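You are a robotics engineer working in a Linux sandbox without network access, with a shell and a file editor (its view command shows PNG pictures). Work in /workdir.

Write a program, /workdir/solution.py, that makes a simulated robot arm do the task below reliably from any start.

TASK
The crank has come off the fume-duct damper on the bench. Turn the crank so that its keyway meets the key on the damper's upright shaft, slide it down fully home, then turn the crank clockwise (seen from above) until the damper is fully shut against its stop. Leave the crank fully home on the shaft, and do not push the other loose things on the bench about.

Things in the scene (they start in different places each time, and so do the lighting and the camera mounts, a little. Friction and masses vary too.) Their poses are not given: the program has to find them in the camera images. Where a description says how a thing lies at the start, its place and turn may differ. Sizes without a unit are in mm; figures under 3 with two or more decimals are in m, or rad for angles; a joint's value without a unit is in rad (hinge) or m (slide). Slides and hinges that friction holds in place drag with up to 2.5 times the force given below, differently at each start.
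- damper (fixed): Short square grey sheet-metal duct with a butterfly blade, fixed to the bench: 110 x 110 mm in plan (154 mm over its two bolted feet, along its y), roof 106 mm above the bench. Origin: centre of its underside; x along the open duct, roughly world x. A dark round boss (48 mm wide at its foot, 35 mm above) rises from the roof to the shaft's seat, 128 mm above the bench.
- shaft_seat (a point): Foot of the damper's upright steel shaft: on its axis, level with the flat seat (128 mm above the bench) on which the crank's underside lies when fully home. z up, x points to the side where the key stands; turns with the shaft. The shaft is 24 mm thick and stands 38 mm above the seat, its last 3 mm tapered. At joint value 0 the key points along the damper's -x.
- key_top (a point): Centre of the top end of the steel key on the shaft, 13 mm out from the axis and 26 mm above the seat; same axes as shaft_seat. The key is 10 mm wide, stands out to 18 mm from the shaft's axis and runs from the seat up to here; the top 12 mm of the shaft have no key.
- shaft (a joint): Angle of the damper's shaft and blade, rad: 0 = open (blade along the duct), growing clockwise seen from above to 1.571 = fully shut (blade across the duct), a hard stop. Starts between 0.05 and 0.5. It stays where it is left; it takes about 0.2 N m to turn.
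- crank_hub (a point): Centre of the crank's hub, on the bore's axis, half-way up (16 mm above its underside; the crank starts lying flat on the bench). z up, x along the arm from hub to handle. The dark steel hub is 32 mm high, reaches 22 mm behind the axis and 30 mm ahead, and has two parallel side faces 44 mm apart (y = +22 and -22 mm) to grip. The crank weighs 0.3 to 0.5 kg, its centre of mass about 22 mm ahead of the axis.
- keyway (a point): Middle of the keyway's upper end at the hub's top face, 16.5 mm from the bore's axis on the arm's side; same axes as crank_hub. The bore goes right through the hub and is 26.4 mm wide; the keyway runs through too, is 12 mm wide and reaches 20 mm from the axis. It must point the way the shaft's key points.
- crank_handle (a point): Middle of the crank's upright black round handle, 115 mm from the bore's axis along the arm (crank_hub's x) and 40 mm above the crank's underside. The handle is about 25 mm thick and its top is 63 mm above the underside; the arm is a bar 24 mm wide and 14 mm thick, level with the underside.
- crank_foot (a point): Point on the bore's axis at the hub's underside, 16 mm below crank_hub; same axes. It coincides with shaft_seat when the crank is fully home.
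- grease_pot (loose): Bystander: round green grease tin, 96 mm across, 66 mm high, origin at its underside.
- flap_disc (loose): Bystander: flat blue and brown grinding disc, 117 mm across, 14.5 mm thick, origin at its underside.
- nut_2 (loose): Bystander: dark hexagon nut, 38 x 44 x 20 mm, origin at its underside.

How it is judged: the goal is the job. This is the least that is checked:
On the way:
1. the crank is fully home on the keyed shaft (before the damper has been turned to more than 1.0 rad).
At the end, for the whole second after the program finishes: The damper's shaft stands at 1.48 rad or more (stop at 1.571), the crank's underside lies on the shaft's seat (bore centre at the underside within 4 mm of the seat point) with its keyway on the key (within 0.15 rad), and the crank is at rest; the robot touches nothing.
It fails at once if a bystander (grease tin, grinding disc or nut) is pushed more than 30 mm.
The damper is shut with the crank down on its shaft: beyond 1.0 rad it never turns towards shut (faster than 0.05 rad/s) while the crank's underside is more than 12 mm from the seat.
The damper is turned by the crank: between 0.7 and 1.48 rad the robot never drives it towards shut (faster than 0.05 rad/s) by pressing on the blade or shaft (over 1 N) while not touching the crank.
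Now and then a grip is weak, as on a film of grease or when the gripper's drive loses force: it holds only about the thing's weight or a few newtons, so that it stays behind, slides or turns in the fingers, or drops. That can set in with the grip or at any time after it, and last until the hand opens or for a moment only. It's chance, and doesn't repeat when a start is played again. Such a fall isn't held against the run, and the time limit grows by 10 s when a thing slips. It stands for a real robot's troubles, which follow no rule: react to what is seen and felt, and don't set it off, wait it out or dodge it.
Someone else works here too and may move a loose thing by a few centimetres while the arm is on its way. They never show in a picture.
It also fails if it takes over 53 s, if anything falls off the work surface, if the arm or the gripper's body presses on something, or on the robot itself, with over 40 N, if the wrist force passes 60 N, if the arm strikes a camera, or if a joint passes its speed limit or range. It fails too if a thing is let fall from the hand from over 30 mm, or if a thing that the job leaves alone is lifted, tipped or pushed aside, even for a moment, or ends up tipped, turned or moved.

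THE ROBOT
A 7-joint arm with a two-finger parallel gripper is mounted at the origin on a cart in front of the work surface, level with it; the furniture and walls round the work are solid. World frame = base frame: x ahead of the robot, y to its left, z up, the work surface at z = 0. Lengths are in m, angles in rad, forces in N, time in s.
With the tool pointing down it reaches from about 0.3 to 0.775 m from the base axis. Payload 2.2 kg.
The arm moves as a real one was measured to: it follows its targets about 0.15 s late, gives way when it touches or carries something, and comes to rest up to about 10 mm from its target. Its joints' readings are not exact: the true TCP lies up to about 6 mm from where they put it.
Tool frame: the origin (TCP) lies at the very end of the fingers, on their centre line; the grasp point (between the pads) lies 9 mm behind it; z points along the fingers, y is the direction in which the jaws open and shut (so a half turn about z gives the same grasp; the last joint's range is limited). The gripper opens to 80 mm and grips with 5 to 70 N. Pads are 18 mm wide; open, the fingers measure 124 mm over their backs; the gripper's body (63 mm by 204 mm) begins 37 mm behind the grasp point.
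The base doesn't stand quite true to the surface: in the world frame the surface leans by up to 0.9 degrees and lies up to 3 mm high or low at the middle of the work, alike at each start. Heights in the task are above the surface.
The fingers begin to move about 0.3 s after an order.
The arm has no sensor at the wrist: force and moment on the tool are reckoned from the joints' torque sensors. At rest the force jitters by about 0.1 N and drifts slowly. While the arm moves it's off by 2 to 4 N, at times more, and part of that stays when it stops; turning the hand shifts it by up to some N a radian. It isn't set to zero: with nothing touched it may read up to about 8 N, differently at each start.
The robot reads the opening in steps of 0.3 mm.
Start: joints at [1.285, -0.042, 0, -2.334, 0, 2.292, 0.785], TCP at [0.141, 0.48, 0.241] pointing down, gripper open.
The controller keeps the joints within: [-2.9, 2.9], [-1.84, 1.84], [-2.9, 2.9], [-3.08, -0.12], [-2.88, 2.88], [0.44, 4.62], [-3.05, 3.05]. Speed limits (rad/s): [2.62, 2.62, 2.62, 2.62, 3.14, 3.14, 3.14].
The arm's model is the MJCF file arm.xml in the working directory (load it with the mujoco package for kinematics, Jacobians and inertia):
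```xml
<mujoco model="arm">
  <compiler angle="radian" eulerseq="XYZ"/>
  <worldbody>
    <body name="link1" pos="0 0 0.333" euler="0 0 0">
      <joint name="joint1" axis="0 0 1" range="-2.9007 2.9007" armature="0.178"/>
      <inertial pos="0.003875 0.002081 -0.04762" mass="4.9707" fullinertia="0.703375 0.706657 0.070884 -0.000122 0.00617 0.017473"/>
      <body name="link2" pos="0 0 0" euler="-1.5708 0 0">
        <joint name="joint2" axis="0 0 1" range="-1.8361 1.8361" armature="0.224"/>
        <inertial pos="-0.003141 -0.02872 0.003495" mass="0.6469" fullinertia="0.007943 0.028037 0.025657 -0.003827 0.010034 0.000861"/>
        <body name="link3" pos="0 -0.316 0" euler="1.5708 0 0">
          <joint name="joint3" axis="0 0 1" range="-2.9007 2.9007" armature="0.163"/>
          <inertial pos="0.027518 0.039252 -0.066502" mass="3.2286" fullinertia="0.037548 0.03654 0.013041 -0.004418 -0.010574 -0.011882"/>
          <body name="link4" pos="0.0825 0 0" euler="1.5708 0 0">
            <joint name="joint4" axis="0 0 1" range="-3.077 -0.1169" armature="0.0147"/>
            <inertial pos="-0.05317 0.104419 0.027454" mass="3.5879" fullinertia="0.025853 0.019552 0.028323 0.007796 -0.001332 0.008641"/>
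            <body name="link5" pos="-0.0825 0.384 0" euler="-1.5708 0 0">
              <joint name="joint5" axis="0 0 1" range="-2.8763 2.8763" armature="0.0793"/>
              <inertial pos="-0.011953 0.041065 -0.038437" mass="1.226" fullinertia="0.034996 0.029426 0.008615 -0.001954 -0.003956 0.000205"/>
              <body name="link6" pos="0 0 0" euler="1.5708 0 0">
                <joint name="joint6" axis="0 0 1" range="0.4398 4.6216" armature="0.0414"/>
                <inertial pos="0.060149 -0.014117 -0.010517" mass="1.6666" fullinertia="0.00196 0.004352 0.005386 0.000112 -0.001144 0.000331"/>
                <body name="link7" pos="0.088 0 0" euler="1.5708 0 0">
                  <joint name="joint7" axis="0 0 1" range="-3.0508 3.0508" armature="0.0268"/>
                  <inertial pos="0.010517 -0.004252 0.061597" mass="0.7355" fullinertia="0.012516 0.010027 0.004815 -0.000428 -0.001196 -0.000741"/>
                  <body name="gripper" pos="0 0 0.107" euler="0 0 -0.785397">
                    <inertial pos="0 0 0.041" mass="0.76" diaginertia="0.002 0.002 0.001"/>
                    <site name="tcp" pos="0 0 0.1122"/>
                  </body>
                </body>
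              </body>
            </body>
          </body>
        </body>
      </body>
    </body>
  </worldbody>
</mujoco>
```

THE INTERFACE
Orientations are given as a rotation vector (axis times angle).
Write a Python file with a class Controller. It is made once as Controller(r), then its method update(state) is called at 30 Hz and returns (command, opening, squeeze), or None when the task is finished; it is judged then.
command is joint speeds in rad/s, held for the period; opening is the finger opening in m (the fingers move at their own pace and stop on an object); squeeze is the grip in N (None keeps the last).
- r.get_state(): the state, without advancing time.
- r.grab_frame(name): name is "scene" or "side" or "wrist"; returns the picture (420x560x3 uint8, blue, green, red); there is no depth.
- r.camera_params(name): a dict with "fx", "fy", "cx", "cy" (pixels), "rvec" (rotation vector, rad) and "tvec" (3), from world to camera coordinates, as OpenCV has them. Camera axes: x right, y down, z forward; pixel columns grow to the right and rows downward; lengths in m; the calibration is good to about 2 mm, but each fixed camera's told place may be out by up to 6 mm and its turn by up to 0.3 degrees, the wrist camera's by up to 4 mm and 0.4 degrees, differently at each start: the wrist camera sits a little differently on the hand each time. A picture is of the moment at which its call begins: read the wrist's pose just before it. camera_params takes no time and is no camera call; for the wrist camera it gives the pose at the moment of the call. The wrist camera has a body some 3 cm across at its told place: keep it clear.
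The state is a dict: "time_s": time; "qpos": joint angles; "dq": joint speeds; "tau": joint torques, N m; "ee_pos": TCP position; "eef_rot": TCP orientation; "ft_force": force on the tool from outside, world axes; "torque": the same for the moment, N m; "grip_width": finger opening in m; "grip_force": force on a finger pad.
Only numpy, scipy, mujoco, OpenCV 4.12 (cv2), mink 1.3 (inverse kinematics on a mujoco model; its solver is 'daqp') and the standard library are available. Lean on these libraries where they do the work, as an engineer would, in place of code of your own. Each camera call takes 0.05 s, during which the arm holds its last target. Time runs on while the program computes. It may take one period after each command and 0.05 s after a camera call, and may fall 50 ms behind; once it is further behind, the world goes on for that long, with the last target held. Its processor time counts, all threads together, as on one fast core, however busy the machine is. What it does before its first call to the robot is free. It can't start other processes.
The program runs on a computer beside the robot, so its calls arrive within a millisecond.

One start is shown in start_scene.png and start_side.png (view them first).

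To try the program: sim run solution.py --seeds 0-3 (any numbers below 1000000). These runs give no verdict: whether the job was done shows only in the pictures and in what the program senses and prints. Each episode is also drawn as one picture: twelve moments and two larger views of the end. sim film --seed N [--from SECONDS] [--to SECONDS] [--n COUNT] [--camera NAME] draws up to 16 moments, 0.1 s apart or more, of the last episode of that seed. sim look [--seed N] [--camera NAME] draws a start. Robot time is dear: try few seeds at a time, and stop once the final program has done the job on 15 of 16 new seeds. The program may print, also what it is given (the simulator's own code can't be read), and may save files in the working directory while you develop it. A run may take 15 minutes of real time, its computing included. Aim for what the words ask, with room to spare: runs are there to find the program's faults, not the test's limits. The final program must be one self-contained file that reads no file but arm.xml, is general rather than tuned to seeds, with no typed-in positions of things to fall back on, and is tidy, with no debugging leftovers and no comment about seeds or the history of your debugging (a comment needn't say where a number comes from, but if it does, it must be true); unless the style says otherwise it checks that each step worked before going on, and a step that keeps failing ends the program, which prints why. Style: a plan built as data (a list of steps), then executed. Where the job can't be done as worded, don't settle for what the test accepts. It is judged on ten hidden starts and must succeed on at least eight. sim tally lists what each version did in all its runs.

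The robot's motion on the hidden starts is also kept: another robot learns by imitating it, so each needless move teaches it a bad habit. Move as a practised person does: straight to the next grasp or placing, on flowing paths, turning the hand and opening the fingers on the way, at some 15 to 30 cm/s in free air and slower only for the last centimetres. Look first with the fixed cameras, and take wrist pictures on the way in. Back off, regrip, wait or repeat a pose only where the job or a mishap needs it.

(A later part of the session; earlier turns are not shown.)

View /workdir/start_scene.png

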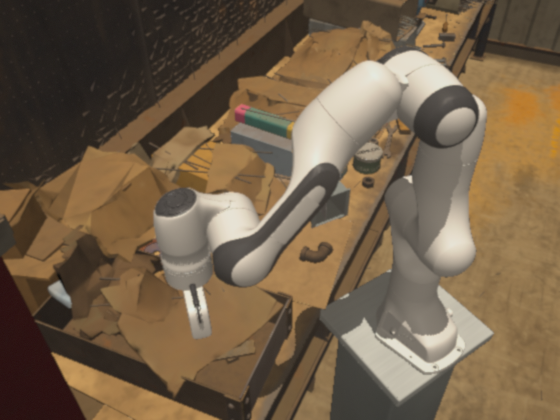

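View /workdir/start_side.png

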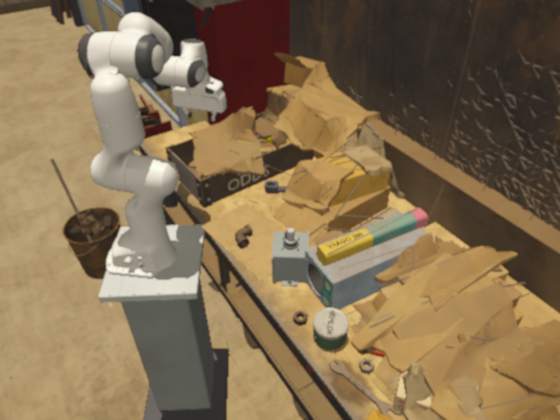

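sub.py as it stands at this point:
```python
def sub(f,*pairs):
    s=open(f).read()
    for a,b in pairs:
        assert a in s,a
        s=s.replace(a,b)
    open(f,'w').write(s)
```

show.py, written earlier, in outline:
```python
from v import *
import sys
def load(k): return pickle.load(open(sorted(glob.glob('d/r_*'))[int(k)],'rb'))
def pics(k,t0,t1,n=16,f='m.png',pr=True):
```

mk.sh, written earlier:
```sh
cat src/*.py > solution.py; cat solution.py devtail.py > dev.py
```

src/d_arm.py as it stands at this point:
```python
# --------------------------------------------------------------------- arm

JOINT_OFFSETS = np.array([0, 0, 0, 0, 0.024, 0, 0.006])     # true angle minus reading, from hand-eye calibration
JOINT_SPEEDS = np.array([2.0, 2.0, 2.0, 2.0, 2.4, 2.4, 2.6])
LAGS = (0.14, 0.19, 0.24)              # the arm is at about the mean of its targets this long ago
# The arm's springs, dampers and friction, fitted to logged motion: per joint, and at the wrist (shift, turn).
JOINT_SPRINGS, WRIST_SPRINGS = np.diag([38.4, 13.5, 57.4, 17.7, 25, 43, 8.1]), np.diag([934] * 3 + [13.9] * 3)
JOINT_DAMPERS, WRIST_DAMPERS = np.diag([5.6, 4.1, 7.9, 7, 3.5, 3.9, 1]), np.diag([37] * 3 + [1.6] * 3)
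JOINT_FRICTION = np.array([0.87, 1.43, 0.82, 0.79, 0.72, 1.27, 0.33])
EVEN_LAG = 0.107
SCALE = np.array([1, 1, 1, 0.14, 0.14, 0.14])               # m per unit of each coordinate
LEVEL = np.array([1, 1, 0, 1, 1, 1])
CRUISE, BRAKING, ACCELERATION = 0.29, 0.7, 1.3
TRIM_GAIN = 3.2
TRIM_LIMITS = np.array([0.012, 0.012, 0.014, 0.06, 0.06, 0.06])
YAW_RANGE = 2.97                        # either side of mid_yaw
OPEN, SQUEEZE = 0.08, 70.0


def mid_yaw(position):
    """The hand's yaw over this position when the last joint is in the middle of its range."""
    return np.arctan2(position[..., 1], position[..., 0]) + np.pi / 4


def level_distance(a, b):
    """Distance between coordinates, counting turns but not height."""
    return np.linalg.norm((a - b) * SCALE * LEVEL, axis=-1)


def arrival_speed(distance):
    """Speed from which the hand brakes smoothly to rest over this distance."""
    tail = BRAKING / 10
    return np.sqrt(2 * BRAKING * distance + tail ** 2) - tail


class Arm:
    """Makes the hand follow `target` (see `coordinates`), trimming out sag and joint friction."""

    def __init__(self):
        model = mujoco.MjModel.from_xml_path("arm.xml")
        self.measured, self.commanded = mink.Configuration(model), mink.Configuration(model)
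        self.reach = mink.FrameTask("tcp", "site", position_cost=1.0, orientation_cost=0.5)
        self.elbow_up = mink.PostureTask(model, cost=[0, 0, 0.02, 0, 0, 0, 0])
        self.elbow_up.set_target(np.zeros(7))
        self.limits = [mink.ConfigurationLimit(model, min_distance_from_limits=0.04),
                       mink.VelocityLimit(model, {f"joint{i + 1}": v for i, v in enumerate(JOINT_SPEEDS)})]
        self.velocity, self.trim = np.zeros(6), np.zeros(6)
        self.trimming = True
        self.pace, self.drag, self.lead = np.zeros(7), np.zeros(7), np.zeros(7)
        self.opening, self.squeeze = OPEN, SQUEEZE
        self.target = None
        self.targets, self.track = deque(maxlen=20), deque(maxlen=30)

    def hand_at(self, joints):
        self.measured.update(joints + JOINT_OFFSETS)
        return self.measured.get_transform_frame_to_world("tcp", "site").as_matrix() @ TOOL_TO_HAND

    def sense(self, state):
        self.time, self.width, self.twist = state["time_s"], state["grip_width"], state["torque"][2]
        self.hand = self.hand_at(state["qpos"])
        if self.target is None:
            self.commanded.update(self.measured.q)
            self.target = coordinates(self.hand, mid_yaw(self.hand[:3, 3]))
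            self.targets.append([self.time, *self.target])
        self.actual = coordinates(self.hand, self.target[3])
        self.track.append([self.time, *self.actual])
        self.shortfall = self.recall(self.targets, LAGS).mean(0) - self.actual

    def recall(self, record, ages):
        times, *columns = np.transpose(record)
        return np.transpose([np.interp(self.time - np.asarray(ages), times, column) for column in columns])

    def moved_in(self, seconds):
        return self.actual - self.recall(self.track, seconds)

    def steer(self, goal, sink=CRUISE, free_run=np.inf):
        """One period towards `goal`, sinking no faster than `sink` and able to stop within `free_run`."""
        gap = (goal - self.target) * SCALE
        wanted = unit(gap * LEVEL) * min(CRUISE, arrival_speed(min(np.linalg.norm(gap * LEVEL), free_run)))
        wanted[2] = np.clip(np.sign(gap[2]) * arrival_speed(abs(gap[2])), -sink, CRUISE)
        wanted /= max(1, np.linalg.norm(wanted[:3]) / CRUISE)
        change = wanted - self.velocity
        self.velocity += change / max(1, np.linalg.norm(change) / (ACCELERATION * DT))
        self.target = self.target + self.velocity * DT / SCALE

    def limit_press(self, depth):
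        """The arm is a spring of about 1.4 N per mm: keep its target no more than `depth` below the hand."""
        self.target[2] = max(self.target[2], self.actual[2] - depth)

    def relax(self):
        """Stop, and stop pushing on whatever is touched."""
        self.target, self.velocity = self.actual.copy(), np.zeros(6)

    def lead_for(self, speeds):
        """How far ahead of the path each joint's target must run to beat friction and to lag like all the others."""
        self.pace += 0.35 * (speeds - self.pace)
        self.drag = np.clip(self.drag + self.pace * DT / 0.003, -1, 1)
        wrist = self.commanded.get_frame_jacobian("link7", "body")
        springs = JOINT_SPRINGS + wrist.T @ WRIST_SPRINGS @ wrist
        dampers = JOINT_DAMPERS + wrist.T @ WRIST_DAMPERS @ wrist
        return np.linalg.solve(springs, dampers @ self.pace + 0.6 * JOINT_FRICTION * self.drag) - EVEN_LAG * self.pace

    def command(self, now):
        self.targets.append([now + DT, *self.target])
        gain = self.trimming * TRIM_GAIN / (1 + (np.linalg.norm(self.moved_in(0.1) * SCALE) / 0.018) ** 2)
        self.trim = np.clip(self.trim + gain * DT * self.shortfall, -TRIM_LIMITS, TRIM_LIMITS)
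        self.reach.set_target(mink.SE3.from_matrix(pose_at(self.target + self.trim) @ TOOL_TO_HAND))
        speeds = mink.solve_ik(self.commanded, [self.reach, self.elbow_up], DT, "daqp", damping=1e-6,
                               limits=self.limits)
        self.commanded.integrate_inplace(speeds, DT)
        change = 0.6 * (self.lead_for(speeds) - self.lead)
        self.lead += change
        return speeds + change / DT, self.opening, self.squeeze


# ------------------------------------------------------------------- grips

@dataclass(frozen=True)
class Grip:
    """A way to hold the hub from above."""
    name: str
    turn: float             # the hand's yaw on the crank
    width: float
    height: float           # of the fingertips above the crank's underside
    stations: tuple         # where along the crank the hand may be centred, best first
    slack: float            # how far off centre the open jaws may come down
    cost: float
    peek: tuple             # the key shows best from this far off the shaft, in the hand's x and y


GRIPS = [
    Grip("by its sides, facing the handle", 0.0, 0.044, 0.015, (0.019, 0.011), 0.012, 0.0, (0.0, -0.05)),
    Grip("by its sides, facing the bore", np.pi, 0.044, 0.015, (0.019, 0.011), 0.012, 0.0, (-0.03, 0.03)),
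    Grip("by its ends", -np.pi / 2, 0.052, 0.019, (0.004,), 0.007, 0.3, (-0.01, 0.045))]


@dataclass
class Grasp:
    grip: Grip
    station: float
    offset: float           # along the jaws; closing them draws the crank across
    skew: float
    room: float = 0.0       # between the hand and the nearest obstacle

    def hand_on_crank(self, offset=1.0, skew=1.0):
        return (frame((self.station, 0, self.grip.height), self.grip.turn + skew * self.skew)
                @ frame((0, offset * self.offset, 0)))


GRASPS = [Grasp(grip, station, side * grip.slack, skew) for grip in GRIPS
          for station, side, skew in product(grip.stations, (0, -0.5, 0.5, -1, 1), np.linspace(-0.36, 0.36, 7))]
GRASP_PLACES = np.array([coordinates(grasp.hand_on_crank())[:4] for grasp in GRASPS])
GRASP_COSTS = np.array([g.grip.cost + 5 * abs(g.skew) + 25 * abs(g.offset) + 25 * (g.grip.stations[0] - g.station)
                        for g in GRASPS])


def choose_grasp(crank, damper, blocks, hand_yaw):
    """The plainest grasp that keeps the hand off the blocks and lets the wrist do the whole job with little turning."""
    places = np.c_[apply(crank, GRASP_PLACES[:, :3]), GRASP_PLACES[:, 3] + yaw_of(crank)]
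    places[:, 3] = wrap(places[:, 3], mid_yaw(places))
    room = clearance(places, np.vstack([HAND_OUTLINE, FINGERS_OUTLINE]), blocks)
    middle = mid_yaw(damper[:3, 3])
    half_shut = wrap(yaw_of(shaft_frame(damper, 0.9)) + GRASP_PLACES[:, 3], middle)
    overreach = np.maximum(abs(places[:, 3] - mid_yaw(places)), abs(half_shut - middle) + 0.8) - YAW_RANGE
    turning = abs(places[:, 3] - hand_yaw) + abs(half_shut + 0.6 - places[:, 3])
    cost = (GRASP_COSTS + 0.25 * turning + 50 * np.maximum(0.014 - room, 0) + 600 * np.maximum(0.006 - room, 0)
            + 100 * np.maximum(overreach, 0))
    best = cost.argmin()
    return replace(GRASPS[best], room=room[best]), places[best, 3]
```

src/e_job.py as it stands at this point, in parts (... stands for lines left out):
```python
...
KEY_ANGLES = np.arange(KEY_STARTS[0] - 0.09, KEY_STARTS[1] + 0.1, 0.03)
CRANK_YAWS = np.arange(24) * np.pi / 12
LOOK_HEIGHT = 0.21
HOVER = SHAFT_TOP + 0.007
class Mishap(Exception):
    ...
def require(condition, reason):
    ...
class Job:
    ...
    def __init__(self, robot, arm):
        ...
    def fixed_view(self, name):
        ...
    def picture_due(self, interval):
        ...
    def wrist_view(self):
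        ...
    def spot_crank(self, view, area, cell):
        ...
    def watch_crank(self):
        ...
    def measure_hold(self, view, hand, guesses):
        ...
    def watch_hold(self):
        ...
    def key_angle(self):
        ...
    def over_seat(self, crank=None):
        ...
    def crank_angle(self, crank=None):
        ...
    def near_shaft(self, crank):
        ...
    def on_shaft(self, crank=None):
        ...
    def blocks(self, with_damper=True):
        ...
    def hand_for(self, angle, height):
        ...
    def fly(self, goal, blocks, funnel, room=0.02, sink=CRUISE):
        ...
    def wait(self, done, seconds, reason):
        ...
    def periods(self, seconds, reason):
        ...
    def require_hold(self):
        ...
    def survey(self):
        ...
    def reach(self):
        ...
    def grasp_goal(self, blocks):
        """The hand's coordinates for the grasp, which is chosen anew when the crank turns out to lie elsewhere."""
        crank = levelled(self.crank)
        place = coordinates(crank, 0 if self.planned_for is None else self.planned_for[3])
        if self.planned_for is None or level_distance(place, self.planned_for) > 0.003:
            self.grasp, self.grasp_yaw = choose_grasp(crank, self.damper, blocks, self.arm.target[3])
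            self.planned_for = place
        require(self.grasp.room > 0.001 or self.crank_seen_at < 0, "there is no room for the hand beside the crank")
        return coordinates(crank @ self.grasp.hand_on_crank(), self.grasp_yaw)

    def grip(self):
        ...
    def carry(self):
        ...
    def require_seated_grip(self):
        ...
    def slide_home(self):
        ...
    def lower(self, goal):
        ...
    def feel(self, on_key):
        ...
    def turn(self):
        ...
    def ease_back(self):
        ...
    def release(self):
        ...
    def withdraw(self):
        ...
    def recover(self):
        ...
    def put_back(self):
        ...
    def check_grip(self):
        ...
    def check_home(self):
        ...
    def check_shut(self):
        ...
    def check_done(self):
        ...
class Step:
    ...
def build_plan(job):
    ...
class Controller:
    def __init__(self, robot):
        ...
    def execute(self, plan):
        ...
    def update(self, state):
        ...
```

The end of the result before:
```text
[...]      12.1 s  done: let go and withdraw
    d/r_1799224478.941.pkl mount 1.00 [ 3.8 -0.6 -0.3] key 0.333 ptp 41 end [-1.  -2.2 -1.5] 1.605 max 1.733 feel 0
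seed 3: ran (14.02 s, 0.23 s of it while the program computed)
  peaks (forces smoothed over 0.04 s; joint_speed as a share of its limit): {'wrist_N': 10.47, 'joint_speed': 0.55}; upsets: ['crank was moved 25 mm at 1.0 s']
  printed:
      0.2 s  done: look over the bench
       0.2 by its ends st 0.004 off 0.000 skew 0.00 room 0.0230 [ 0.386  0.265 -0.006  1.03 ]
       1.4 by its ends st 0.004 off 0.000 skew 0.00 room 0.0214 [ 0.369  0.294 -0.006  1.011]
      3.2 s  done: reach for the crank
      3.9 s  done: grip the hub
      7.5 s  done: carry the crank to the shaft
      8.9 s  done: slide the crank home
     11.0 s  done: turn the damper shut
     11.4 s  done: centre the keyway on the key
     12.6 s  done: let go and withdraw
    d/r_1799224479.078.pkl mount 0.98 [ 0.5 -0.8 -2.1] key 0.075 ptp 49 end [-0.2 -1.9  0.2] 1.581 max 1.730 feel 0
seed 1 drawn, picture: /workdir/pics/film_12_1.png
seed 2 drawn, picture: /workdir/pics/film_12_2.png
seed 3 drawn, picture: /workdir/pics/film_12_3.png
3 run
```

```bash
cd /workdir; python show.py p -2 1.5 14 24 | tail -40; python show.py t -2 1.5 12 4
```

View /workdir/m.png

```text
3 1.52 CRANK [ 0.3981  0.23   -0.0049  1.0977 -0.0192 -0.0107] 0.94 262
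4 1.81 CRANK [ 0.393   0.2325 -0.0052  1.1025 -0.0152 -0.0072] 0.21 234
4 1.81 CRANK [ 0.4152  0.2212 -0.0045  1.1094 -0.0172 -0.0125] 0.91 278
5 2.09 CRANK [ 0.4154  0.2214 -0.0048  1.108  -0.0163 -0.0036] 0.77 289
6 2.38 CRANK [ 0.4153  0.2216 -0.0052  1.1121 -0.015  -0.0038] 0.88 331
7 2.66 CRANK [ 0.4151  0.2217 -0.0051  1.1134 -0.0171 -0.0026] 0.90 321
8 2.94 CRANK [ 0.4151  0.2218 -0.0047  1.1143 -0.0184 -0.0008] 0.88 277
9 3.76 CRANK [ 0.4168  0.2252 -0.004   1.4601 -0.016  -0.0084] 0.38 183
9 3.76 CRANK [ 0.4165  0.225  -0.0043  1.2889 -0.0157 -0.0098] 0.32 203
9 3.76 CRANK [ 0.416   0.225  -0.0043  1.1074 -0.0199  0.0028] 0.92 202
10 4.14 CRANK [ 0.4129  0.223   0.0023  1.1077 -0.0349  0.0149] 0.92 203
11 4.53 CRANK [ 0.4158  0.2227  0.1017  1.1145 -0.0406  0.0139] 0.91 203
12 4.91 CRANK [ 0.4092  0.1752  0.1778  1.3527 -0.0391  0.0241] 0.93 205
13 5.26 CRANK [ 0.4059  0.1031  0.2083  1.6767 -0.0234  0.0206] 0.93 205
14 5.61 CRANK [ 0.4026  0.0316  0.2122  2.0053 -0.0147  0.0144] 0.91 205
14 5.61 DAMPER [ 0.4329 -0.1218  0.1267 -0.2406  0.0039 -0.0161] 0.99 78
15 5.83 CRANK [ 0.3998 -0.0142  0.2127  2.2    -0.0125  0.0102] 0.88 206
15 5.83 DAMPER [ 0.4324 -0.1204  0.1276 -0.2423  0.0045 -0.0156] 0.99 144
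16 6.04 CRANK [ 0.3967 -0.0514  0.2131  2.3786 -0.0105  0.007 ] 0.84 205
16 6.04 DAMPER [ 0.4323 -0.1203  0.1276 -0.2468  0.0048 -0.0146] 0.96 194
17 6.26 CRANK [ 0.3918 -0.085   0.2136  2.4978 -0.0107  0.005 ] 0.83 204
17 6.26 DAMPER [ 0.4323 -0.1202  0.1277 -0.2454  0.005  -0.0144] 0.97 254
18 6.47 CRANK [ 0.3916 -0.1069  0.2166  2.5671 -0.0159  0.0017] 0.87 204
18 6.47 DAMPER [ 0.4326 -0.12    0.1275 -0.2491  0.0046 -0.015 ] 0.94 322
19 6.69 CRANK [ 0.4108 -0.1168  0.2132  2.5845 -0.0214 -0.0005] 0.88 204
19 6.69 DAMPER [ 0.4324 -0.1197  0.128  -0.2478  0.004  -0.016 ] 0.95 301
20 6.91 CRANK [ 0.4265 -0.1214  0.1919  2.5799 -0.0099  0.0038] 0.88 204
20 6.91 DAMPER [ 0.4324 -0.1197  0.1278 -0.2497  0.0042 -0.0154] 0.97 248
21 7.12 CRANK [ 0.4314 -0.1218  0.1764  2.563   0.0015  0.0079] 0.89 203
21 7.12 DAMPER [ 0.4323 -0.1197  0.128  -0.2498  0.0044 -0.0155] 0.99 220
22 8.64 CRANK [ 0.433  -0.1196  0.1284  2.5568 -0.0173  0.0159] 0.91 203
23 10.56 CRANK [ 0.4308 -0.1202  0.1284  1.1607 -0.0266 -0.0008] 0.88 206
24 12.14 CRANK [ 0.4307 -0.1216  0.1265  1.2865 -0.0266  0.0012] 0.69 330
1.52 reach    [0.311 0.33  0.213 0.184] sh [  1  -1  -4  -8 -10   5] F [-1 -1 -1] Mz -0.09 w 80.0 g 0 
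1.71 reach    [0.338 0.305 0.186 0.064] sh [  1  -2  -6 -13 -11   6] F [-2 -1 -3] Mz -0.18 w 80.0 g 0 
1.89 reach    [ 0.363  0.283  0.158 -0.051] sh [ -2  -2  -4   0 -13   9] F [-2 -1 -1] Mz -0.19 w 80.0 g 0 
2.02 reach    [ 0.378  0.268  0.136 -0.103] sh [ -1  -3  -4 -14 -12   9] F [-2 -2 -2] Mz -0.12 w 80.0 g 0 
2.21 reach    [ 0.399  0.251  0.11  -0.12 ] sh [ -1  -3  -3   2 -11  10] F [-2 -1 -2] Mz -0.18 w 80.0 g 0 
2.34 reach    [ 0.409  0.244  0.094 -0.119] sh [ -2  -3  -2   8 -10   8] F [-2 -2 -1] Mz -0.13 w 80.0 g 0 
2.52 reach    [ 0.416  0.236  0.066 -0.115] sh [-2 -1 -3 10 -6  4] F [-2 -1 -3] Mz -0.16 w 80.0 g 0 
2.66 reach    [ 0.418  0.234  0.05  -0.11 ] sh [-1 -1  1  8 -4  1] F [-3 -2 -1] Mz -0.18 w 80.0 g 0 
2.84 reach    [ 0.418  0.232  0.032 -0.106] sh [ 0  0  1  6  0 -3] F [-3 -2 -3] Mz -0.17 w 80.0 g 0 
3.02 reach    [ 0.417  0.232  0.022 -0.101] sh [ 1  1  1  3  2 -5] F [-2 -2 -2] Mz -0.10 w 80.0 g 0 
3.16 grip     [ 0.416  0.232  0.016 -0.098] sh [ 1  1  1  1  2 -6] F [-1 -1 -1] Mz -0.07 w 80.0 g 0 
3.29 grip     [ 0.416  0.232  0.014 -0.097] sh [ 2  1  1  0  3 -5] F [-1 -2 -1] Mz -0.06 w 80.0 g 0 
3.42 grip     [ 0.416  0.232  0.013 -0.095] sh [ 1  1  1 -1  2 -4] F [-1 -2 -1] Mz -0.00 w 76.5 g 0 
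3.56 grip     [ 0.417  0.232  0.014 -0.095] sh [ 1  1  0 -2  1 -2] F [-1 -2 -1] Mz -0.05 w 64.3 g 0 
3.69 grip     [ 0.417  0.232  0.014 -0.095] sh [ 1  1  0 -1  1 -2] F [-1 -3 -1] Mz -0.02 w 55.6 g 66 
3.88 carry    [ 0.417  0.232  0.014 -0.095] sh [ 1  1  0 -2  1 -2] F [-2 -3  0] Mz -0.04 w 55.6 g 66 seat [ -90.3  324.5 -126.2] a 1.818 key 0.28
4.01 carry    [ 0.417  0.232  0.014 -0.095] sh [ 1  1  2 -2  1 -2] F [ 0 -2 -4] Mz -0.05 w 55.6 g 66 seat [ -90.3  324.4 -126.1] a 1.818 key 0.28
4.14 carry    [ 0.414  0.23   0.02  -0.095] sh [  3   3  11  -1   8 -11] F [-3 -3 -9] Mz -0.11 w 55.6 g 66 seat [ -92.8  321.8 -119.7] a 1.818 key 0.28
4.33 carry    [ 0.416  0.23   0.062 -0.095] sh [  1   3  17  -1  13 -13] F [ 0 -2 -7] Mz -0.01 w 55.6 g 66 seat [-90.8 321.2 -78. ] a 1.818 key 0.28
4.46 carry    [ 0.417  0.23   0.099 -0.096] sh [  1   3   6  -1  13 -12] F [-1 -1 -6] Mz -0.08 w 55.6 g 66 seat [-90.  320.9 -40.5] a 1.818 key 0.28
4.64 carry    [ 0.416  0.226  0.153 -0.047] sh [  1   0   2 -17  11  -8] F [-1 -1 -4] Mz -0.06 w 55.6 g 66 seat [-90.1 315.9  13.3] a 1.769 key 0.28
4.78 carry    [0.411 0.211 0.177 0.027] sh [  5  -2   2 -18  11  -9] F [-1  0 -6] Mz -0.04 w 55.6 g 66 seat [-91.1 299.9  36.7] a 1.695 key 0.28
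4.91 carry    [0.409 0.183 0.196 0.148] sh [  3   0   2 -22  11 -12] F [-2  0 -7] Mz -0.18 w 55.6 g 66 seat [-85.7 271.7  55.1] a 1.573 key 0.28
5.09 carry    [0.408 0.141 0.219 0.309] sh [ 0 -1  0  8  4 -5] F [-1 -3 -6] Mz -0.10 w 55.6 g 66 seat [-76.7 231.   77. ] a 1.412 key 0.28
5.22 carry    [0.404 0.117 0.225 0.437] sh [  2   1  -1 -18   3  -3] F [-1  0 -6] Mz -0.10 w 55.6 g 66 seat [-74.5 207.3  83.5] a 1.284 key 0.28
5.41 carry    [0.402 0.075 0.23  0.611] sh [ 0 -2  0  6 -1  0] F [-1 -2 -4] Mz -0.10 w 55.6 g 66 seat [-67.  166.5  87.1] a 1.109 key 0.28
5.54 carry    [0.399 0.051 0.231 0.731] sh [ -1  -1  -1 -12  -2   2] F [-1  0 -5] Mz -0.12 w 55.6 g 66 seat [-63.5 143.5  87.7] a 0.989 key 0.28
5.72 carry    [0.396 0.008 0.231 0.914] sh [-2 -1 -1 -3 -3  3] F [ 0 -3 -6] Mz 0.02 w 55.6 g 66 seat [-56.7 102.   87.1] a 0.805 key 0.28
5.91 carry    [ 0.393 -0.025  0.231  1.075] sh [ -2  -1  -1 -12  -4   5] F [ 0  0 -6] Mz 0.06 w 55.6 g 66 seat [-54.2  79.1  86.8] a 0.619 key 0.28
6.04 carry    [ 0.391 -0.048  0.231  1.172] sh [-2 -3 -1  5 -5  6] F [ 0  1 -7] Mz 0.01 w 55.6 g 66 seat [-51.   56.9  86.6] a 0.516 key 0.28
6.22 carry    [ 0.386 -0.078  0.232  1.277] sh [-1 -3 -1  9 -5  8] F [ 1 -1 -6] Mz 0.03 w 55.6 g 66 seat [-48.   27.2  86.4] a 0.412 key 0.28
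6.41 carry    [ 0.384 -0.1    0.234  1.345] sh [-1 -2 -3  6 -3 14] F [-1  0 -6] Mz 0.06 w 55.6 g 66 seat [-44.5   6.2  88.4] a 0.345 key 0.31
6.59 carry    [ 0.394 -0.112  0.236  1.377] sh [-1 -1 -8  8 -1 21] F [ 0  0 -5] Mz 0.01 w 55.6 g 66 seat [-31.9  -3.   89.9] a 0.310 key 0.33
6.78 carry    [ 0.412 -0.117  0.224  1.379] sh [-2  2 -7  3 -1 18] F [ 1 -1 -5] Mz -0.07 w 55.6 g 66 seat [-13.4  -4.   77.8] a 0.310 key 0.34
6.91 carry    [ 0.42  -0.12   0.21   1.375] sh [-1  3 -2 -4 -6  6] F [-1  0 -7] Mz -0.02 w 55.6 g 66 seat [-5.  -4.1 64.1] a 0.312 key 0.33
7.09 carry    [ 0.425 -0.12   0.196  1.359] sh [ -1   3   2  -4 -11  -5] F [ 0 -1 -6] Mz -0.10 w 55.6 g 66 seat [-0.4 -3.3 50. ] a 0.327 key 0.33
7.28 lower    [ 0.426 -0.118  0.191  1.354] sh [  0   1   2  -2 -12  -9] F [-1  0 -5] Mz -0.07 w 55.6 g 66 seat [-0.1 -1.2 44.7] a 0.332 key 0.33
7.41 lower    [ 0.426 -0.117  0.191  1.353] sh [  0   0   1   0 -11  -9] F [-1  0 -5] Mz 0.01 w 55.6 g 66 seat [-0.1 -0.1 44.4] a 0.334 key 0.33
7.54 lower    [ 0.425 -0.117  0.188  1.353] sh [ 1 -1  0  1 -7 -7] F [-1 -1 -6] Mz -0.09 w 55.6 g 66 seat [-1.  -0.  41.5] a 0.334 key 0.33
7.67 lower    [ 0.424 -0.117  0.182  1.353] sh [ 2 -1  0  2 -2 -3] F [ 0 -1 -6] Mz -0.07 w 55.6 g 66 seat [-1.8 -0.2 35.6] a 0.334 key 0.33
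7.81 lower    [ 0.425 -0.117  0.178  1.353] sh [ 1 -1 -1  1  1  2] F [-1  0 -6] Mz -0.01 w 55.6 g 66 seat [-0.9 -0.2 31.3] a 0.334 key 0.33
7.94 lower    [ 0.425 -0.117  0.171  1.353] sh [ 1 -1  0  1  1  1] F [ 0 -1 -5] Mz -0.09 w 55.6 g 66 seat [-1.1 -0.  24.5] a 0.334 key 0.33
8.07 lower    [ 0.425 -0.117  0.165  1.353] sh [ 1 -1  1  1  0  0] F [ 0  1 -4] Mz 0.05 w 55.6 g 66 seat [-1.   0.1 18.4] a 0.334 key 0.33
8.21 lower    [ 0.425 -0.117  0.159  1.353] sh [ 1 -1  1  1  1  0] F [ 0  0 -6] Mz 0.02 w 55.6 g 66 seat [-0.9  0.2 12.7] a 0.334 key 0.33
8.34 lower    [ 0.425 -0.117  0.153  1.353] sh [ 1 -1  1  1  1  0] F [ 0 -1 -6] Mz -0.04 w 55.6 g 66 seat [-1.   0.3  6.9] a 0.334 key 0.33
8.47 lower    [ 0.425 -0.117  0.147  1.353] sh [ 1 -1  0  1  1  0] F [ 1 -1 -5] Mz -0.02 w 55.6 g 66 seat [-1.   0.4  0.9] a 0.334 key 0.33
8.61 lower    [ 0.427 -0.117  0.147  1.353] sh [-1 -1 -5  1  3  6] F [-2  0  3] Mz -0.11 w 55.6 g 66 seat [0.6 0.5 0.4] a 0.334 key 0.33
8.79 turn     [ 0.427 -0.117  0.147  1.353] sh [ -1  -1 -10   1   4   7] F [-2 -1  6] Mz -0.12 w 55.6 g 66 seat [0.7 0.3 0.3] a 0.336 key 0.33
8.93 turn     [ 0.427 -0.117  0.147  1.328] sh [ 0  0 -4 11  6  6] F [ 0 -5  2] Mz 0.05 w 55.6 g 66 seat [0.7 0.3 0.4] a 0.360 key 0.33
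9.06 turn     [ 0.426 -0.118  0.147  1.235] sh [ 1  1 -3 21  7  4] F [-4 -3  4] Mz 0.45 w 55.6 g 64 seat [ 0.4 -1.1  0.4] a 0.453 key 0.33
9.19 turn     [ 0.426 -0.117  0.147  1.094] sh [ 1  1 -3  4  6  1] F [ 0 -5 -1] Mz 0.33 w 55.6 g 64 seat [-0.2 -1.2  0.4] a 0.594 key 0.33
9.32 turn     [ 0.427 -0.116  0.147  0.929] sh [ 1  1 -3 -5  6  0] F [-1 -4 -2] Mz 0.36 w 55.6 g 64 seat [-0.3 -1.2  0.5] a 0.759 key 0.33
9.46 turn     [ 0.427 -0.115  0.147  0.758] sh [ 1  1 -3 -7  5  0] F [ 0 -5 -3] Mz 0.32 w 55.6 g 65 seat [-0.4 -1.2  0.5] a 0.930 key 0.33
9.59 turn     [ 0.428 -0.115  0.147  0.585] sh [ 2  1 -3 -8  5  1] F [ 0 -3 -4] Mz 0.39 w 55.6 g 65 seat [-0.6 -1.2  0.6] a 1.103 key 0.33
9.72 turn     [ 0.429 -0.114  0.147  0.414] sh [ 2  1 -3 -9  7  1] F [ 0 -4 -3] Mz 0.38 w 55.6 g 65 seat [-0.7 -1.1  0.6] a 1.275 key 0.33
9.86 turn     [ 0.43  -0.114  0.147  0.256] sh [  2   1  -3 -19   8   2] F [ 0 -4 -3] Mz 0.37 w 55.6 g 65 seat [-0.8 -1.1  0.6] a 1.432 key 0.33
9.99 turn     [ 0.431 -0.113  0.147  0.146] sh [  2   1  -3 -26   8   3] F [-2 -4 -1] Mz 0.31 w 55.6 g 65 seat [-0.8 -1.   0.6] a 1.543 key 0.33
10.12 turn     [ 0.431 -0.113  0.147  0.077] sh [  2   1  -3 -24   7   3] F [-2 -4 -2] Mz 0.33 w 55.6 g 65 seat [-0.9 -0.9  0.6] a 1.611 key 0.33
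10.26 turn     [ 0.431 -0.113  0.147  0.029] sh [  2   1  -3 -18   7   3] F [-3 -4 -2] Mz 0.23 w 55.6 g 65 seat [-0.9 -0.9  0.6] a 1.659 key 0.33
10.39 turn     [ 0.432 -0.113  0.147 -0.013] sh [  2   1  -3 -16   7   2] F [-4 -3 -1] Mz 0.23 w 55.6 g 65 seat [-0.9 -0.9  0.6] a 1.702 key 0.33
10.53 turn     [ 0.432 -0.113  0.147 -0.045] sh [  2   1  -3 -25   8   2] F [-4 -3 -1] Mz 0.88 w 55.6 g 63 seat [-0.9 -0.8  0.6] a 1.733 key 0.33
10.71 ease_bac [ 0.432 -0.113  0.147 -0.04 ] sh [  1   0  -2 -53  10   0] F [-4 -1  2] Mz 0.44 w 55.6 g 64 seat [-1.3 -0.9  0.5] a 1.721 key 0.33
10.84 ease_bac [ 0.432 -0.113  0.147 -0.005] sh [  0   0   0 -17   7  -1] F [-2 -3 -1] Mz -0.13 w 55.6 g 66 seat [-1.2 -0.8  0.5] a 1.686 key 0.33
10.97 ease_bac [ 0.432 -0.113  0.147  0.039] sh [ 0  0  0  3  8 -1] F [-1 -2 -1] Mz -0.11 w 55.6 g 66 seat [-1.  -0.7  0.5] a 1.642 key 0.33
11.11 wait     [ 0.432 -0.113  0.147  0.066] sh [-1  0  0 10  9 -1] F [-1 -2 -1] Mz -0.09 w 55.6 g 66 
11.24 wait     [ 0.432 -0.113  0.147  0.077] sh [-1  0  0  9 10 -1] F [-1 -1 -1] Mz -0.15 w 55.6 g 66 
11.38 wait     [ 0.431 -0.113  0.147  0.08 ] sh [-1 -1  0  7  9 -1] F [-2 -2 -1] Mz -0.14 w 59.1 g 0 
11.51 withdraw [ 0.431 -0.112  0.146  0.081] sh [ 0 -1  1  6  9 -2] F [-2 -2 -1] Mz -0.13 w 71.3 g 0 
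11.64 withdraw [ 0.431 -0.112  0.147  0.082] sh [ 0 -1  0  5  9 -1] F [-2 -2 -2] Mz -0.14 w 79.4 g 0 
11.78 withdraw [ 0.431 -0.112  0.155  0.085] sh [ 0 -1  3  2  7 -2] F [-1 -1 -3] Mz -0.05 w 80.0 g 0 
11.91 withdraw [ 0.432 -0.113  0.175  0.087] sh [-1  0  4  0  5  1] F [-1 -2 -1] Mz -0.12 w 80.0 g 0
```

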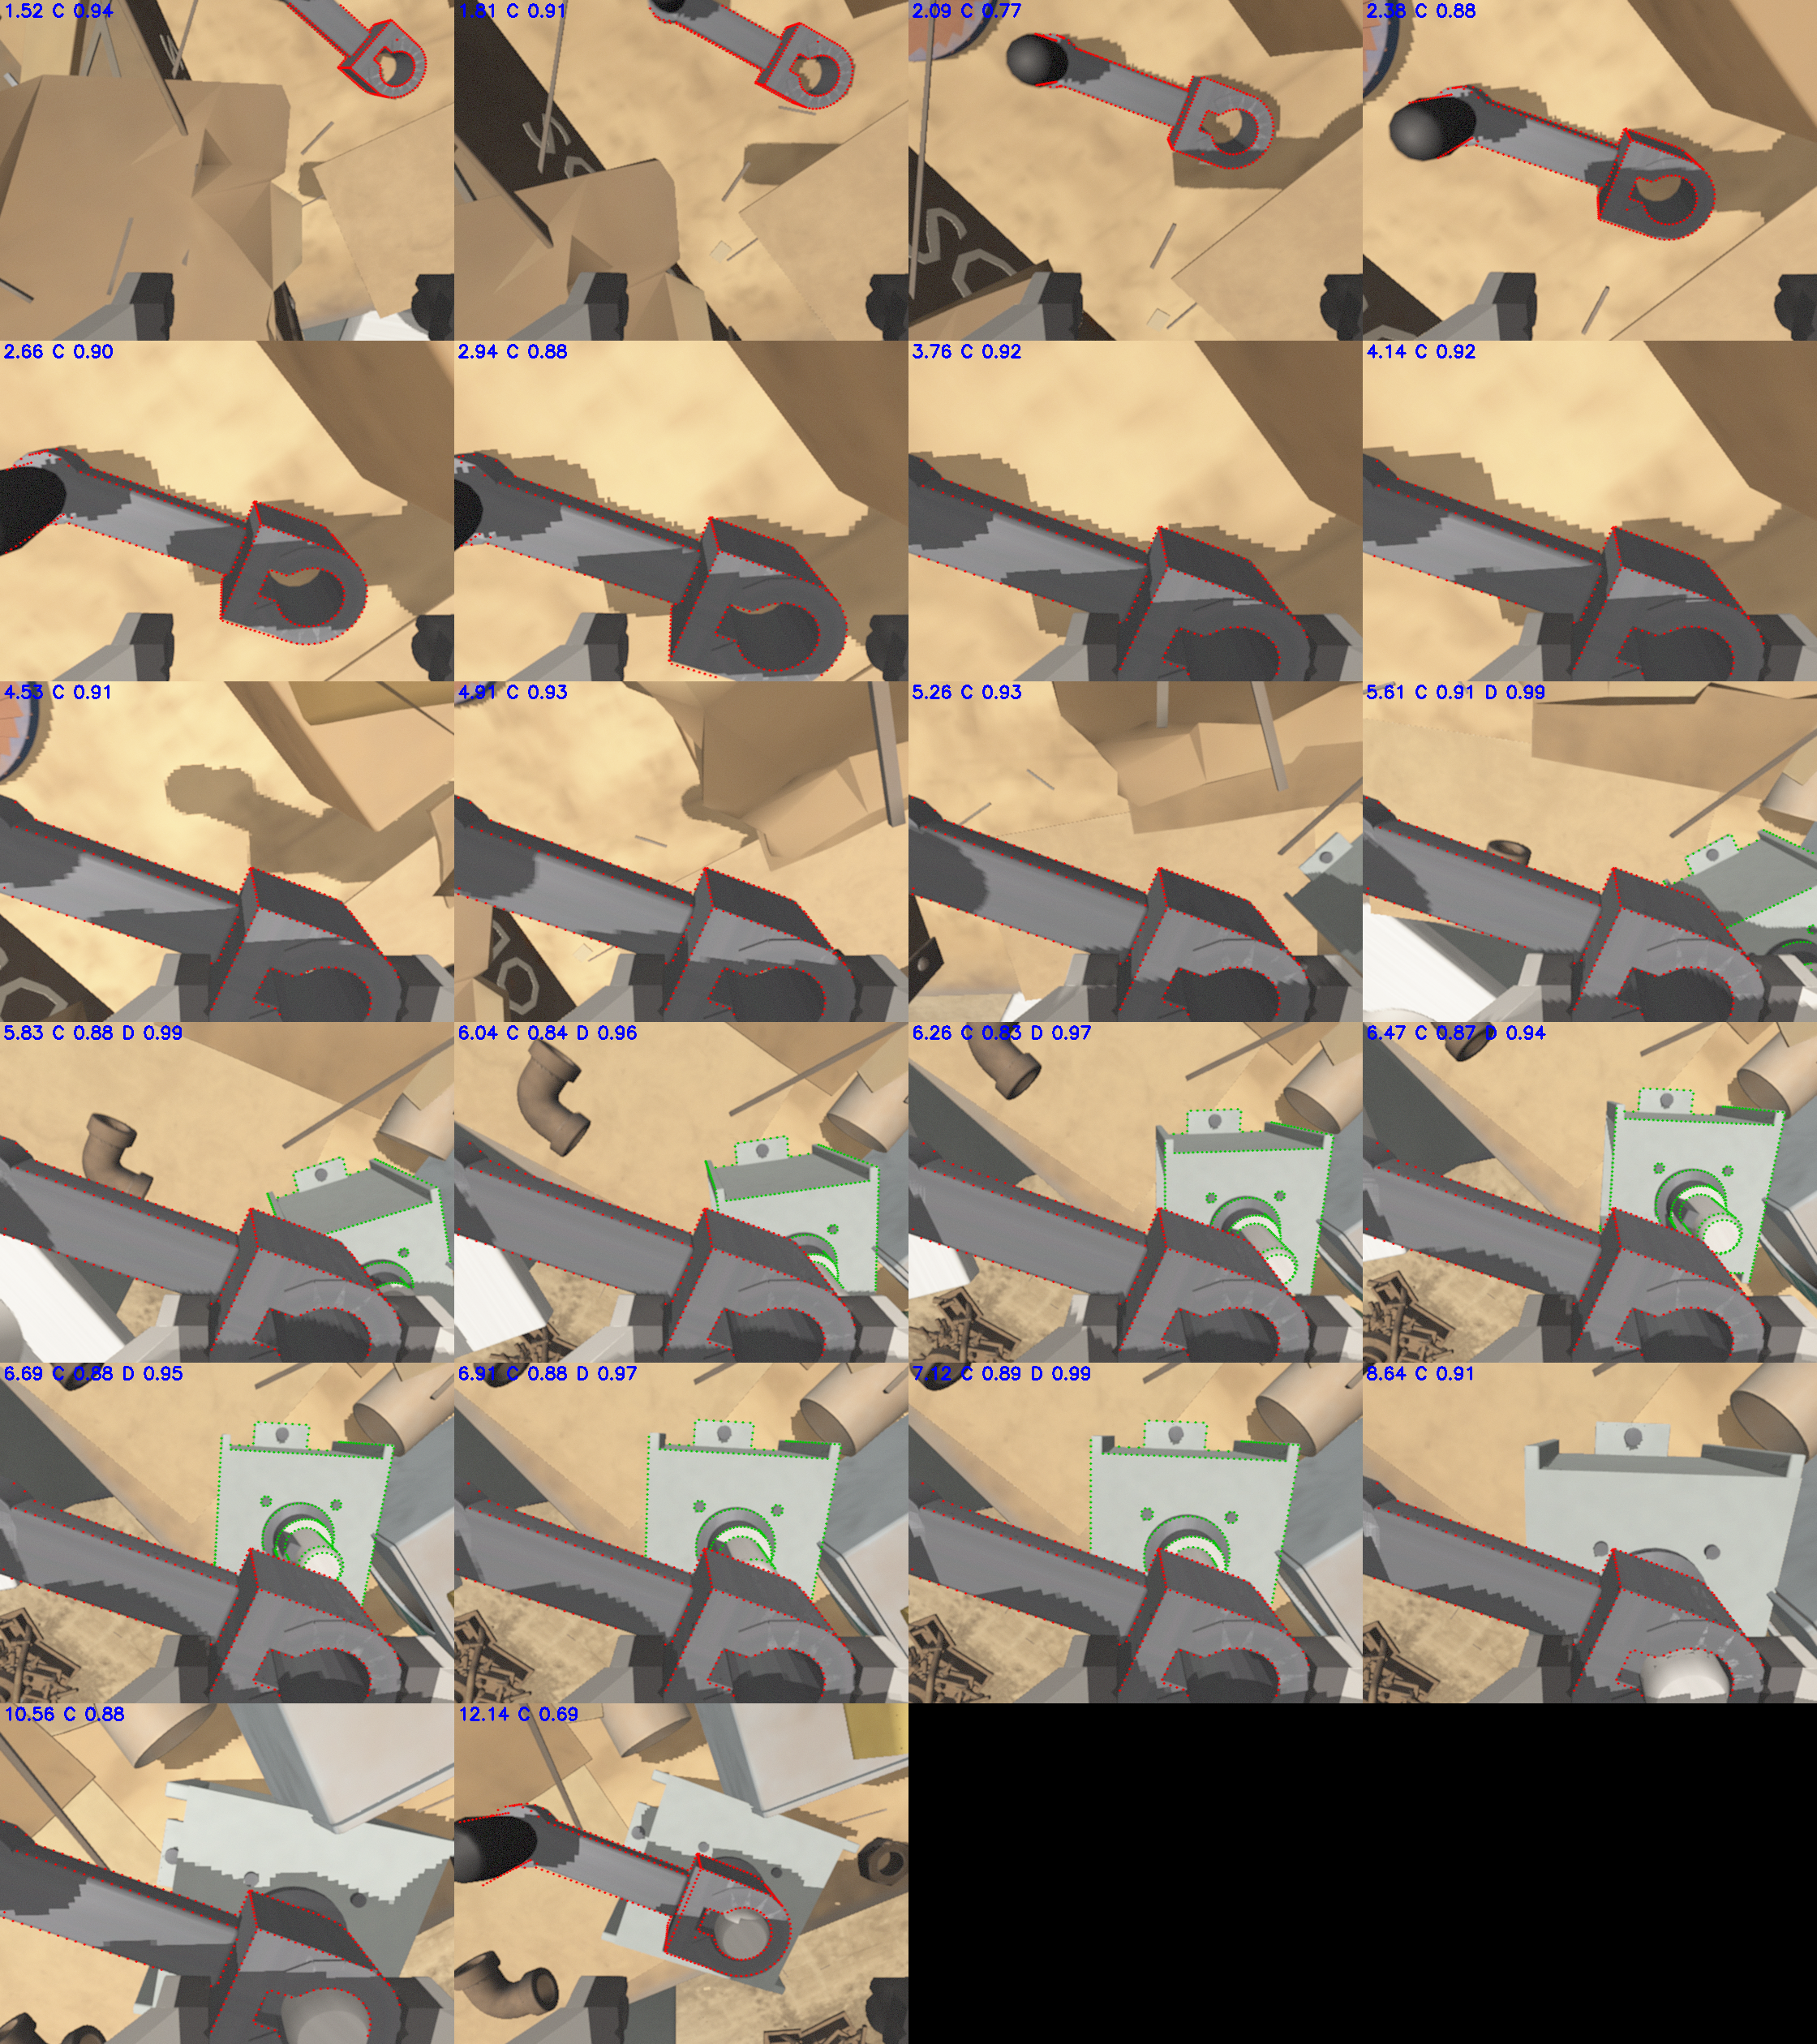

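```bash
cd /workdir; python - <<'E'
from sub import sub
sub('src/d_arm.py',("blocks, hand_yaw):","blocks, hand_yaw, doubt):"),("50 * np.maximum(0.014 - room, 0) + 600 * np.maximum(0.006 - room, 0)","50 * np.maximum(0.014 + doubt - room, 0) + 600 * np.maximum(0.006 - room, 0)"))
sub('src/e_job.py',("self.arm.target[3])\n            self.planned","self.arm.target[3],\n                                                      0.01 if self.crank_seen_at < 0 else 0.0)\n            self.planned"))
E
sh mk.sh; for s in 5 7 10 20; do sim run dev.py --seeds $s | grep -v "done:"; done; sim run dev.py --seeds 22,31,42,53 | grep -v "done:"
```

```text
seed 5: ran (14.32 s, 0.1 s of it while the program computed)
  peaks (forces smoothed over 0.04 s; joint_speed as a share of its limit): {'wrist_N': 9.49, 'joint_speed': 0.48}
  printed:
       1.4 by its ends st 0.004 off 0.000 skew 0.00 room 0.0295 [ 0.501  0.3   -0.006 -2.574]
    d/r_1799224540.457.pkl mount 0.97 [-1.7 -0.1  1.2] key 0.050 ptp 39 end [-1.1 -2.1 -1.9] 1.599 max 1.735 feel 0
seed 5 drawn, picture: /workdir/pics/film_13_5.png
1 run
seed 7: ran (15.28 s, 0.22 s of it while the program computed)
  peaks (forces smoothed over 0.04 s; joint_speed as a share of its limit): {'wrist_N': 11.14, 'joint_speed': 0.66}
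  printed:
       0.2 by its sides, facing the handle st 0.019 off 0.012 skew 0.36 room 0.0052 [ 0.388  0.358 -0.008 -1.678]
       1.5 by its sides, facing the handle st 0.019 off 0.006 skew 0.36 room 0.0081 [ 0.395  0.354 -0.007 -1.706]
    d/r_1799224571.847.pkl mount 0.99 [ 0.6 -2.2 -1.5] key 0.464 ptp 91 end [-0.2 -1.6  1.7] 1.603 max 1.743 feel 0
seed 7 drawn, picture: /workdir/pics/film_14_7.png
1 run
seed 10: ran (16.12 s, 0.15 s of it while the program computed)
  peaks (forces smoothed over 0.04 s; joint_speed as a share of its limit): {'wrist_N': 10.79, 'joint_speed': 0.63}
  printed:
       1.5 by its sides, facing the handle st 0.019 off 0.000 skew 0.00 room 0.0325 [ 0.42   0.376 -0.008 -0.872]
    d/r_1799224605.434.pkl mount 1.00 [ 3.3 -3.4  1.4] key 0.291 ptp 89 end [ 0.6 -0.7  0.6] 1.585 max 1.724 feel 0
seed 10 drawn, picture: /workdir/pics/film_15_10.png
1 run
seed 20: ran (13.92 s, 0.1 s of it while the program computed)
  peaks (forces smoothed over 0.04 s; joint_speed as a share of its limit): {'wrist_N': 10.09, 'joint_speed': 0.43}; upsets: ['crank was moved 26 mm at 1.3 s']
  printed:
       1.5 by its ends st 0.004 off 0.000 skew 0.00 room 0.0212 [ 0.455  0.32  -0.007  3.1  ]
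    d/r_1799224631.615.pkl mount 0.99 [ 0.5 -0.8 -2. ] key 0.160 ptp 41 end [-1.2 -1.  -2.1] 1.596 max 1.738 feel 0
seed 20 drawn, picture: /workdir/pics/film_16_20.png
1 run
seed 22: ran (14.47 s, 0.11 s of it while the program computed)
  peaks (forces smoothed over 0.04 s; joint_speed as a share of its limit): {'wrist_N': 11.15, 'joint_speed': 0.58}
  printed:
       1.4 by its sides, facing the handle st 0.019 off 0.000 skew 0.00 room 0.0084 [ 0.524  0.306 -0.006  2.571]
    d/r_1799224657.452.pkl mount 0.98 [ 2.3 -0.6  0.5] key 0.267 ptp 101 end [ 0.8 -1.   0.8] 1.562 max 1.738 feel 0
seed 31: ran (15.51 s, 0.09 s of it while the program computed)
  peaks (forces smoothed over 0.04 s; joint_speed as a share of its limit): {'wrist_N': 12.02, 'joint_speed': 0.65}; upsets: ['crank was moved 18 mm at 1.7 s']
  printed:
       0.2 by its sides, facing the handle st 0.019 off 0.000 skew 0.00 room 0.0189 [ 0.419  0.37  -0.008 -1.246]
       1.9 by its sides, facing the handle st 0.019 off 0.000 skew 0.00 room 0.0194 [ 0.428  0.394 -0.008 -1.097]
       2.2 by its sides, facing the handle st 0.019 off 0.000 skew 0.00 room 0.0169 [ 0.428  0.394 -0.006 -1.123]
    d/r_1799224657.636.pkl mount 0.96 [-1.2  1.6 -1.1] key 0.123 ptp 88 end [ 0.7 -1.3  0.5] 1.567 max 1.736 feel 0
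seed 42: ran (14.96 s, 0.11 s of it while the program computed)
  peaks (forces smoothed over 0.04 s; joint_speed as a share of its limit): {'wrist_N': 10.19, 'joint_speed': 0.64}
  printed:
       0.2 by its sides, facing the handle st 0.019 off -0.012 skew -0.36 room -0.0053 [ 0.345  0.355 -0.008 -0.383]
       1.8 by its sides, facing the handle st 0.019 off -0.012 skew -0.36 room 0.0053 [ 0.345  0.34  -0.008 -0.364]
       2.1 by its sides, facing the handle st 0.019 off -0.012 skew -0.36 room 0.0040 [ 0.346  0.338 -0.006 -0.334]
    d/r_1799224657.507.pkl mount 0.98 [ 1.  -2.7 -1.4] key 0.076 ptp 54 end [ 0.3 -1.9  0.1] 1.606 max 1.732 feel 0
seed 53: ran (14.59 s, 0.09 s of it while the program computed)
  peaks (forces smoothed over 0.04 s; joint_speed as a share of its limit): {'wrist_N': 9.58, 'joint_speed': 0.65}
  printed:
       0.2 by its ends st 0.004 off 0.000 skew 0.24 room 0.0108 [ 0.347  0.305 -0.007  0.023]
       1.8 by its ends st 0.004 off 0.000 skew 0.12 room 0.0075 [ 0.344  0.293 -0.007  0.013]
       2.1 by its ends st 0.004 off 0.000 skew 0.12 room 0.0101 [ 0.344  0.292 -0.006  0.039]
    d/r_1799224657.435.pkl mount 0.98 [ 0.3 -1.5  1.4] key 0.304 ptp 75 end [-0.7 -1.1 -2.3] 1.611 max 1.744 feel 0
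seed 22 drawn, picture: /workdir/pics/film_20_22.png
seed 31 drawn, picture: /workdir/pics/film_20_31.png
seed 42 drawn, picture: /workdir/pics/film_20_42.png
seed 53 drawn, picture: /workdir/pics/film_20_53.png
4 run
```

```bash
cd /workdir; cat > st.py <<'E'
from show import *
for k in range(int(sys.argv[1]),len(glob.glob('d/r_*'))):
    log,fr,fits=load(k);T=np.array([l['st']['time_s'] for l in log]);o={}
    for i,x in enumerate(fr):
        ph=log[min(np.searchsorted(T,x[1]['time_s']-1e-3),len(T)-1)]['ph'][:1].upper()
        c=[g['support'] for g in fits if g['n']==i and g['shape']=='CRANK'];d=[g for g in fits if g['n']==i and g['shape']=='DAMPER']
        o.setdefault('c',[]).append('%s%d'%(ph,100*max(c)) if c else '-')
        if d:o.setdefault('d',[]).append('%d/%d'%(100*d[-1]['support'],d[-1]['count']))
    print(k,' '.join(o['c']),'\n    ',' '.join(o['d']),'cpu max %.3f'%max(l['cpu'] for l in log[1:]))
    on=[l for l in log if l['ph']=='turn'];a=np.array([wrap(np.pi-yaw_of(inv(l['damper'])@pose_at(l['actual'])@l['held'])) for l in on]);m=np.array([l['st']['torque'][2] for l in on])
    if len(on): print('     lowering Fz max',max(l['st']['ft_force'][2] for l in log if l['ph']=='lower' and (inv(l['damper'])@pose_at(l['actual'])@l['held'])[2,3]>.004).round(1),'Mz run %.2f max %.2f'%(np.median(m),m.max()), 'width',on[0]['st']['grip_width'],on[-1]['st']['grip_width'])
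E
python st.py 1
```

```text
1 S70 R35 R51 R61 R82 R81 R88 R82 R85 C77 C78 C82 C76 C76 C73 C72 C76 C79 C77 C81 C77 C72 C69 T70 W74 E89 
     83/445 87/348 86/397 87/383 82/343 82/242 86/152 89/133 cpu max 0.131
     lowering Fz max -4.1 Mz run 0.34 max 1.28 width 0.04365 0.04365
2 S91 R20 R64 R76 R76 R72 R91 R84 R89 R91 R88 G94 C90 C87 C92 C92 C90 C90 C90 C87 C89 C88 C89 C89 C86 C89 T84 E82 E65 
     86/441 78/221 85/287 91/302 90/322 89/364 89/332 91/293 93/262 93/248 cpu max 0.084
     lowering Fz max -2.1 Mz run 0.11 max 0.60 width 0.051216000000000005 0.051216000000000005
3 S78 R0 R93 R94 R91 R76 R88 R89 R87 C91 C91 C91 C92 C93 C91 C88 C83 C83 C87 C88 C87 C89 T91 E87 E68 
     83/444 99/78 98/144 96/194 96/254 94/322 94/301 96/248 98/220 cpu max 0.086
     lowering Fz max -4.1 Mz run 0.29 max 0.88 width 0.055581000000000005 0.055581000000000005
4 S92 R0 R18 R68 R86 R91 R89 R83 R78 R83 C78 C78 C79 C82 C78 C78 C76 C75 C79 C74 C79 C78 C76 T69 E67 E79 
     92/447 94/147 95/229 92/275 91/296 85/340 86/324 86/279 cpu max 0.141
     lowering Fz max -0.7 Mz run 0.26 max 0.76 width 0.051216000000000005 0.051216000000000005
5 S24 R3 R96 R95 R95 R96 R96 R93 R88 R90 C92 C95 C94 C92 C92 C94 C93 C93 C94 C93 C92 C94 C94 C92 T88 E86 E64 
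     92/448 0/0 0/0 76/95 84/203 89/293 89/303 90/280 90/244 cpu max 0.092
     lowering Fz max -2.3 Mz run 0.25 max 0.87 width 0.051507000000000004 0.051507000000000004
6 S92 R0 R0 R5 R74 R97 R93 R95 R92 R89 R83 C83 C84 C84 C87 C88 C85 C85 C85 C86 C83 C85 C81 C81 C82 C84 C77 T77 E79 E83 
     91/428 86/92 90/224 93/340 93/375 93/351 93/280 93/217 cpu max 0.120
     lowering Fz max -2.2 Mz run 0.43 max 0.94 width 0.04947000000000001 0.04917900000000001
7 S52 R0 R7 R38 R96 R84 R88 R92 R93 R88 R94 R92 R94 R95 C93 C94 C92 C91 C92 C94 C95 C94 C93 C93 C91 C93 C88 C92 C89 C86 C88 T87 E85 E82 
     83/444 75/56 93/192 90/306 90/358 92/318 95/205 97/141 98/130 cpu max 0.097
     lowering Fz max -0.7 Mz run 0.42 max 1.12 width 0.04365 0.04365
8 S58 R0 R0 R59 R71 R73 R75 R84 R90 R86 R93 C87 C86 C85 C87 C87 C86 C84 C85 C87 C86 C86 C86 C86 T76 E78 E67 
     86/429 94/46 100/103 97/226 94/307 94/333 95/301 97/250 cpu max 0.086
     lowering Fz max -2.2 Mz run 0.98 max 1.77 width 0.051216000000000005 0.051216000000000005
9 S67 R0 R0 R13 R28 R76 R96 R92 R90 R90 R88 G92 C90 C92 C94 C94 C90 C92 C90 C89 C83 C86 C86 C86 C85 C84 C85 T86 E80 E63 
     90/446 84/114 86/236 86/328 90/332 90/333 91/360 90/319 93/266 94/236 94/232 cpu max 0.076
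     lowering Fz max 4.1 Mz run -0.22 max 0.38 width 0.051798000000000004 0.051798000000000004
10 S19 R0 R33 R92 R97 R97 R96 R97 R85 R94 R95 C85 C86 C87 C86 C89 C86 C88 C87 C90 C87 C88 C89 C88 C84 T83 E78 E77 
     86/445 92/381 93/420 92/398 95/319 95/199 98/143 cpu max 0.082
     lowering Fz max -4.7 Mz run 0.77 max 1.17 width 0.04365 0.04365
11 S72 R0 R0 R0 R0 R39 R64 R71 R83 R76 R91 R88 C89 C86 C87 C86 C89 C84 C90 C89 C90 C82 C81 C82 C79 C80 C82 C82 T84 E73 E81 
     86/444 0/0 100/53 99/144 92/234 90/255 92/260 96/184 99/128 92/148 cpu max 0.071
     lowering Fz max -1.5 Mz run 0.55 max 1.08 width 0.050925000000000005 0.050925000000000005
12 S60 R0 R0 R0 R79 R97 R95 R95 R92 R93 R92 C87 C88 C78 C87 C87 C82 C85 C86 C84 C83 C86 C83 C85 C82 C84 C82 C79 T79 E77 E75 
     90/447 100/115 90/227 91/304 92/345 93/329 94/273 97/161 98/143 cpu max 0.074
     lowering Fz max -2.7 Mz run -0.01 max 0.60 width 0.04365 0.04365
```

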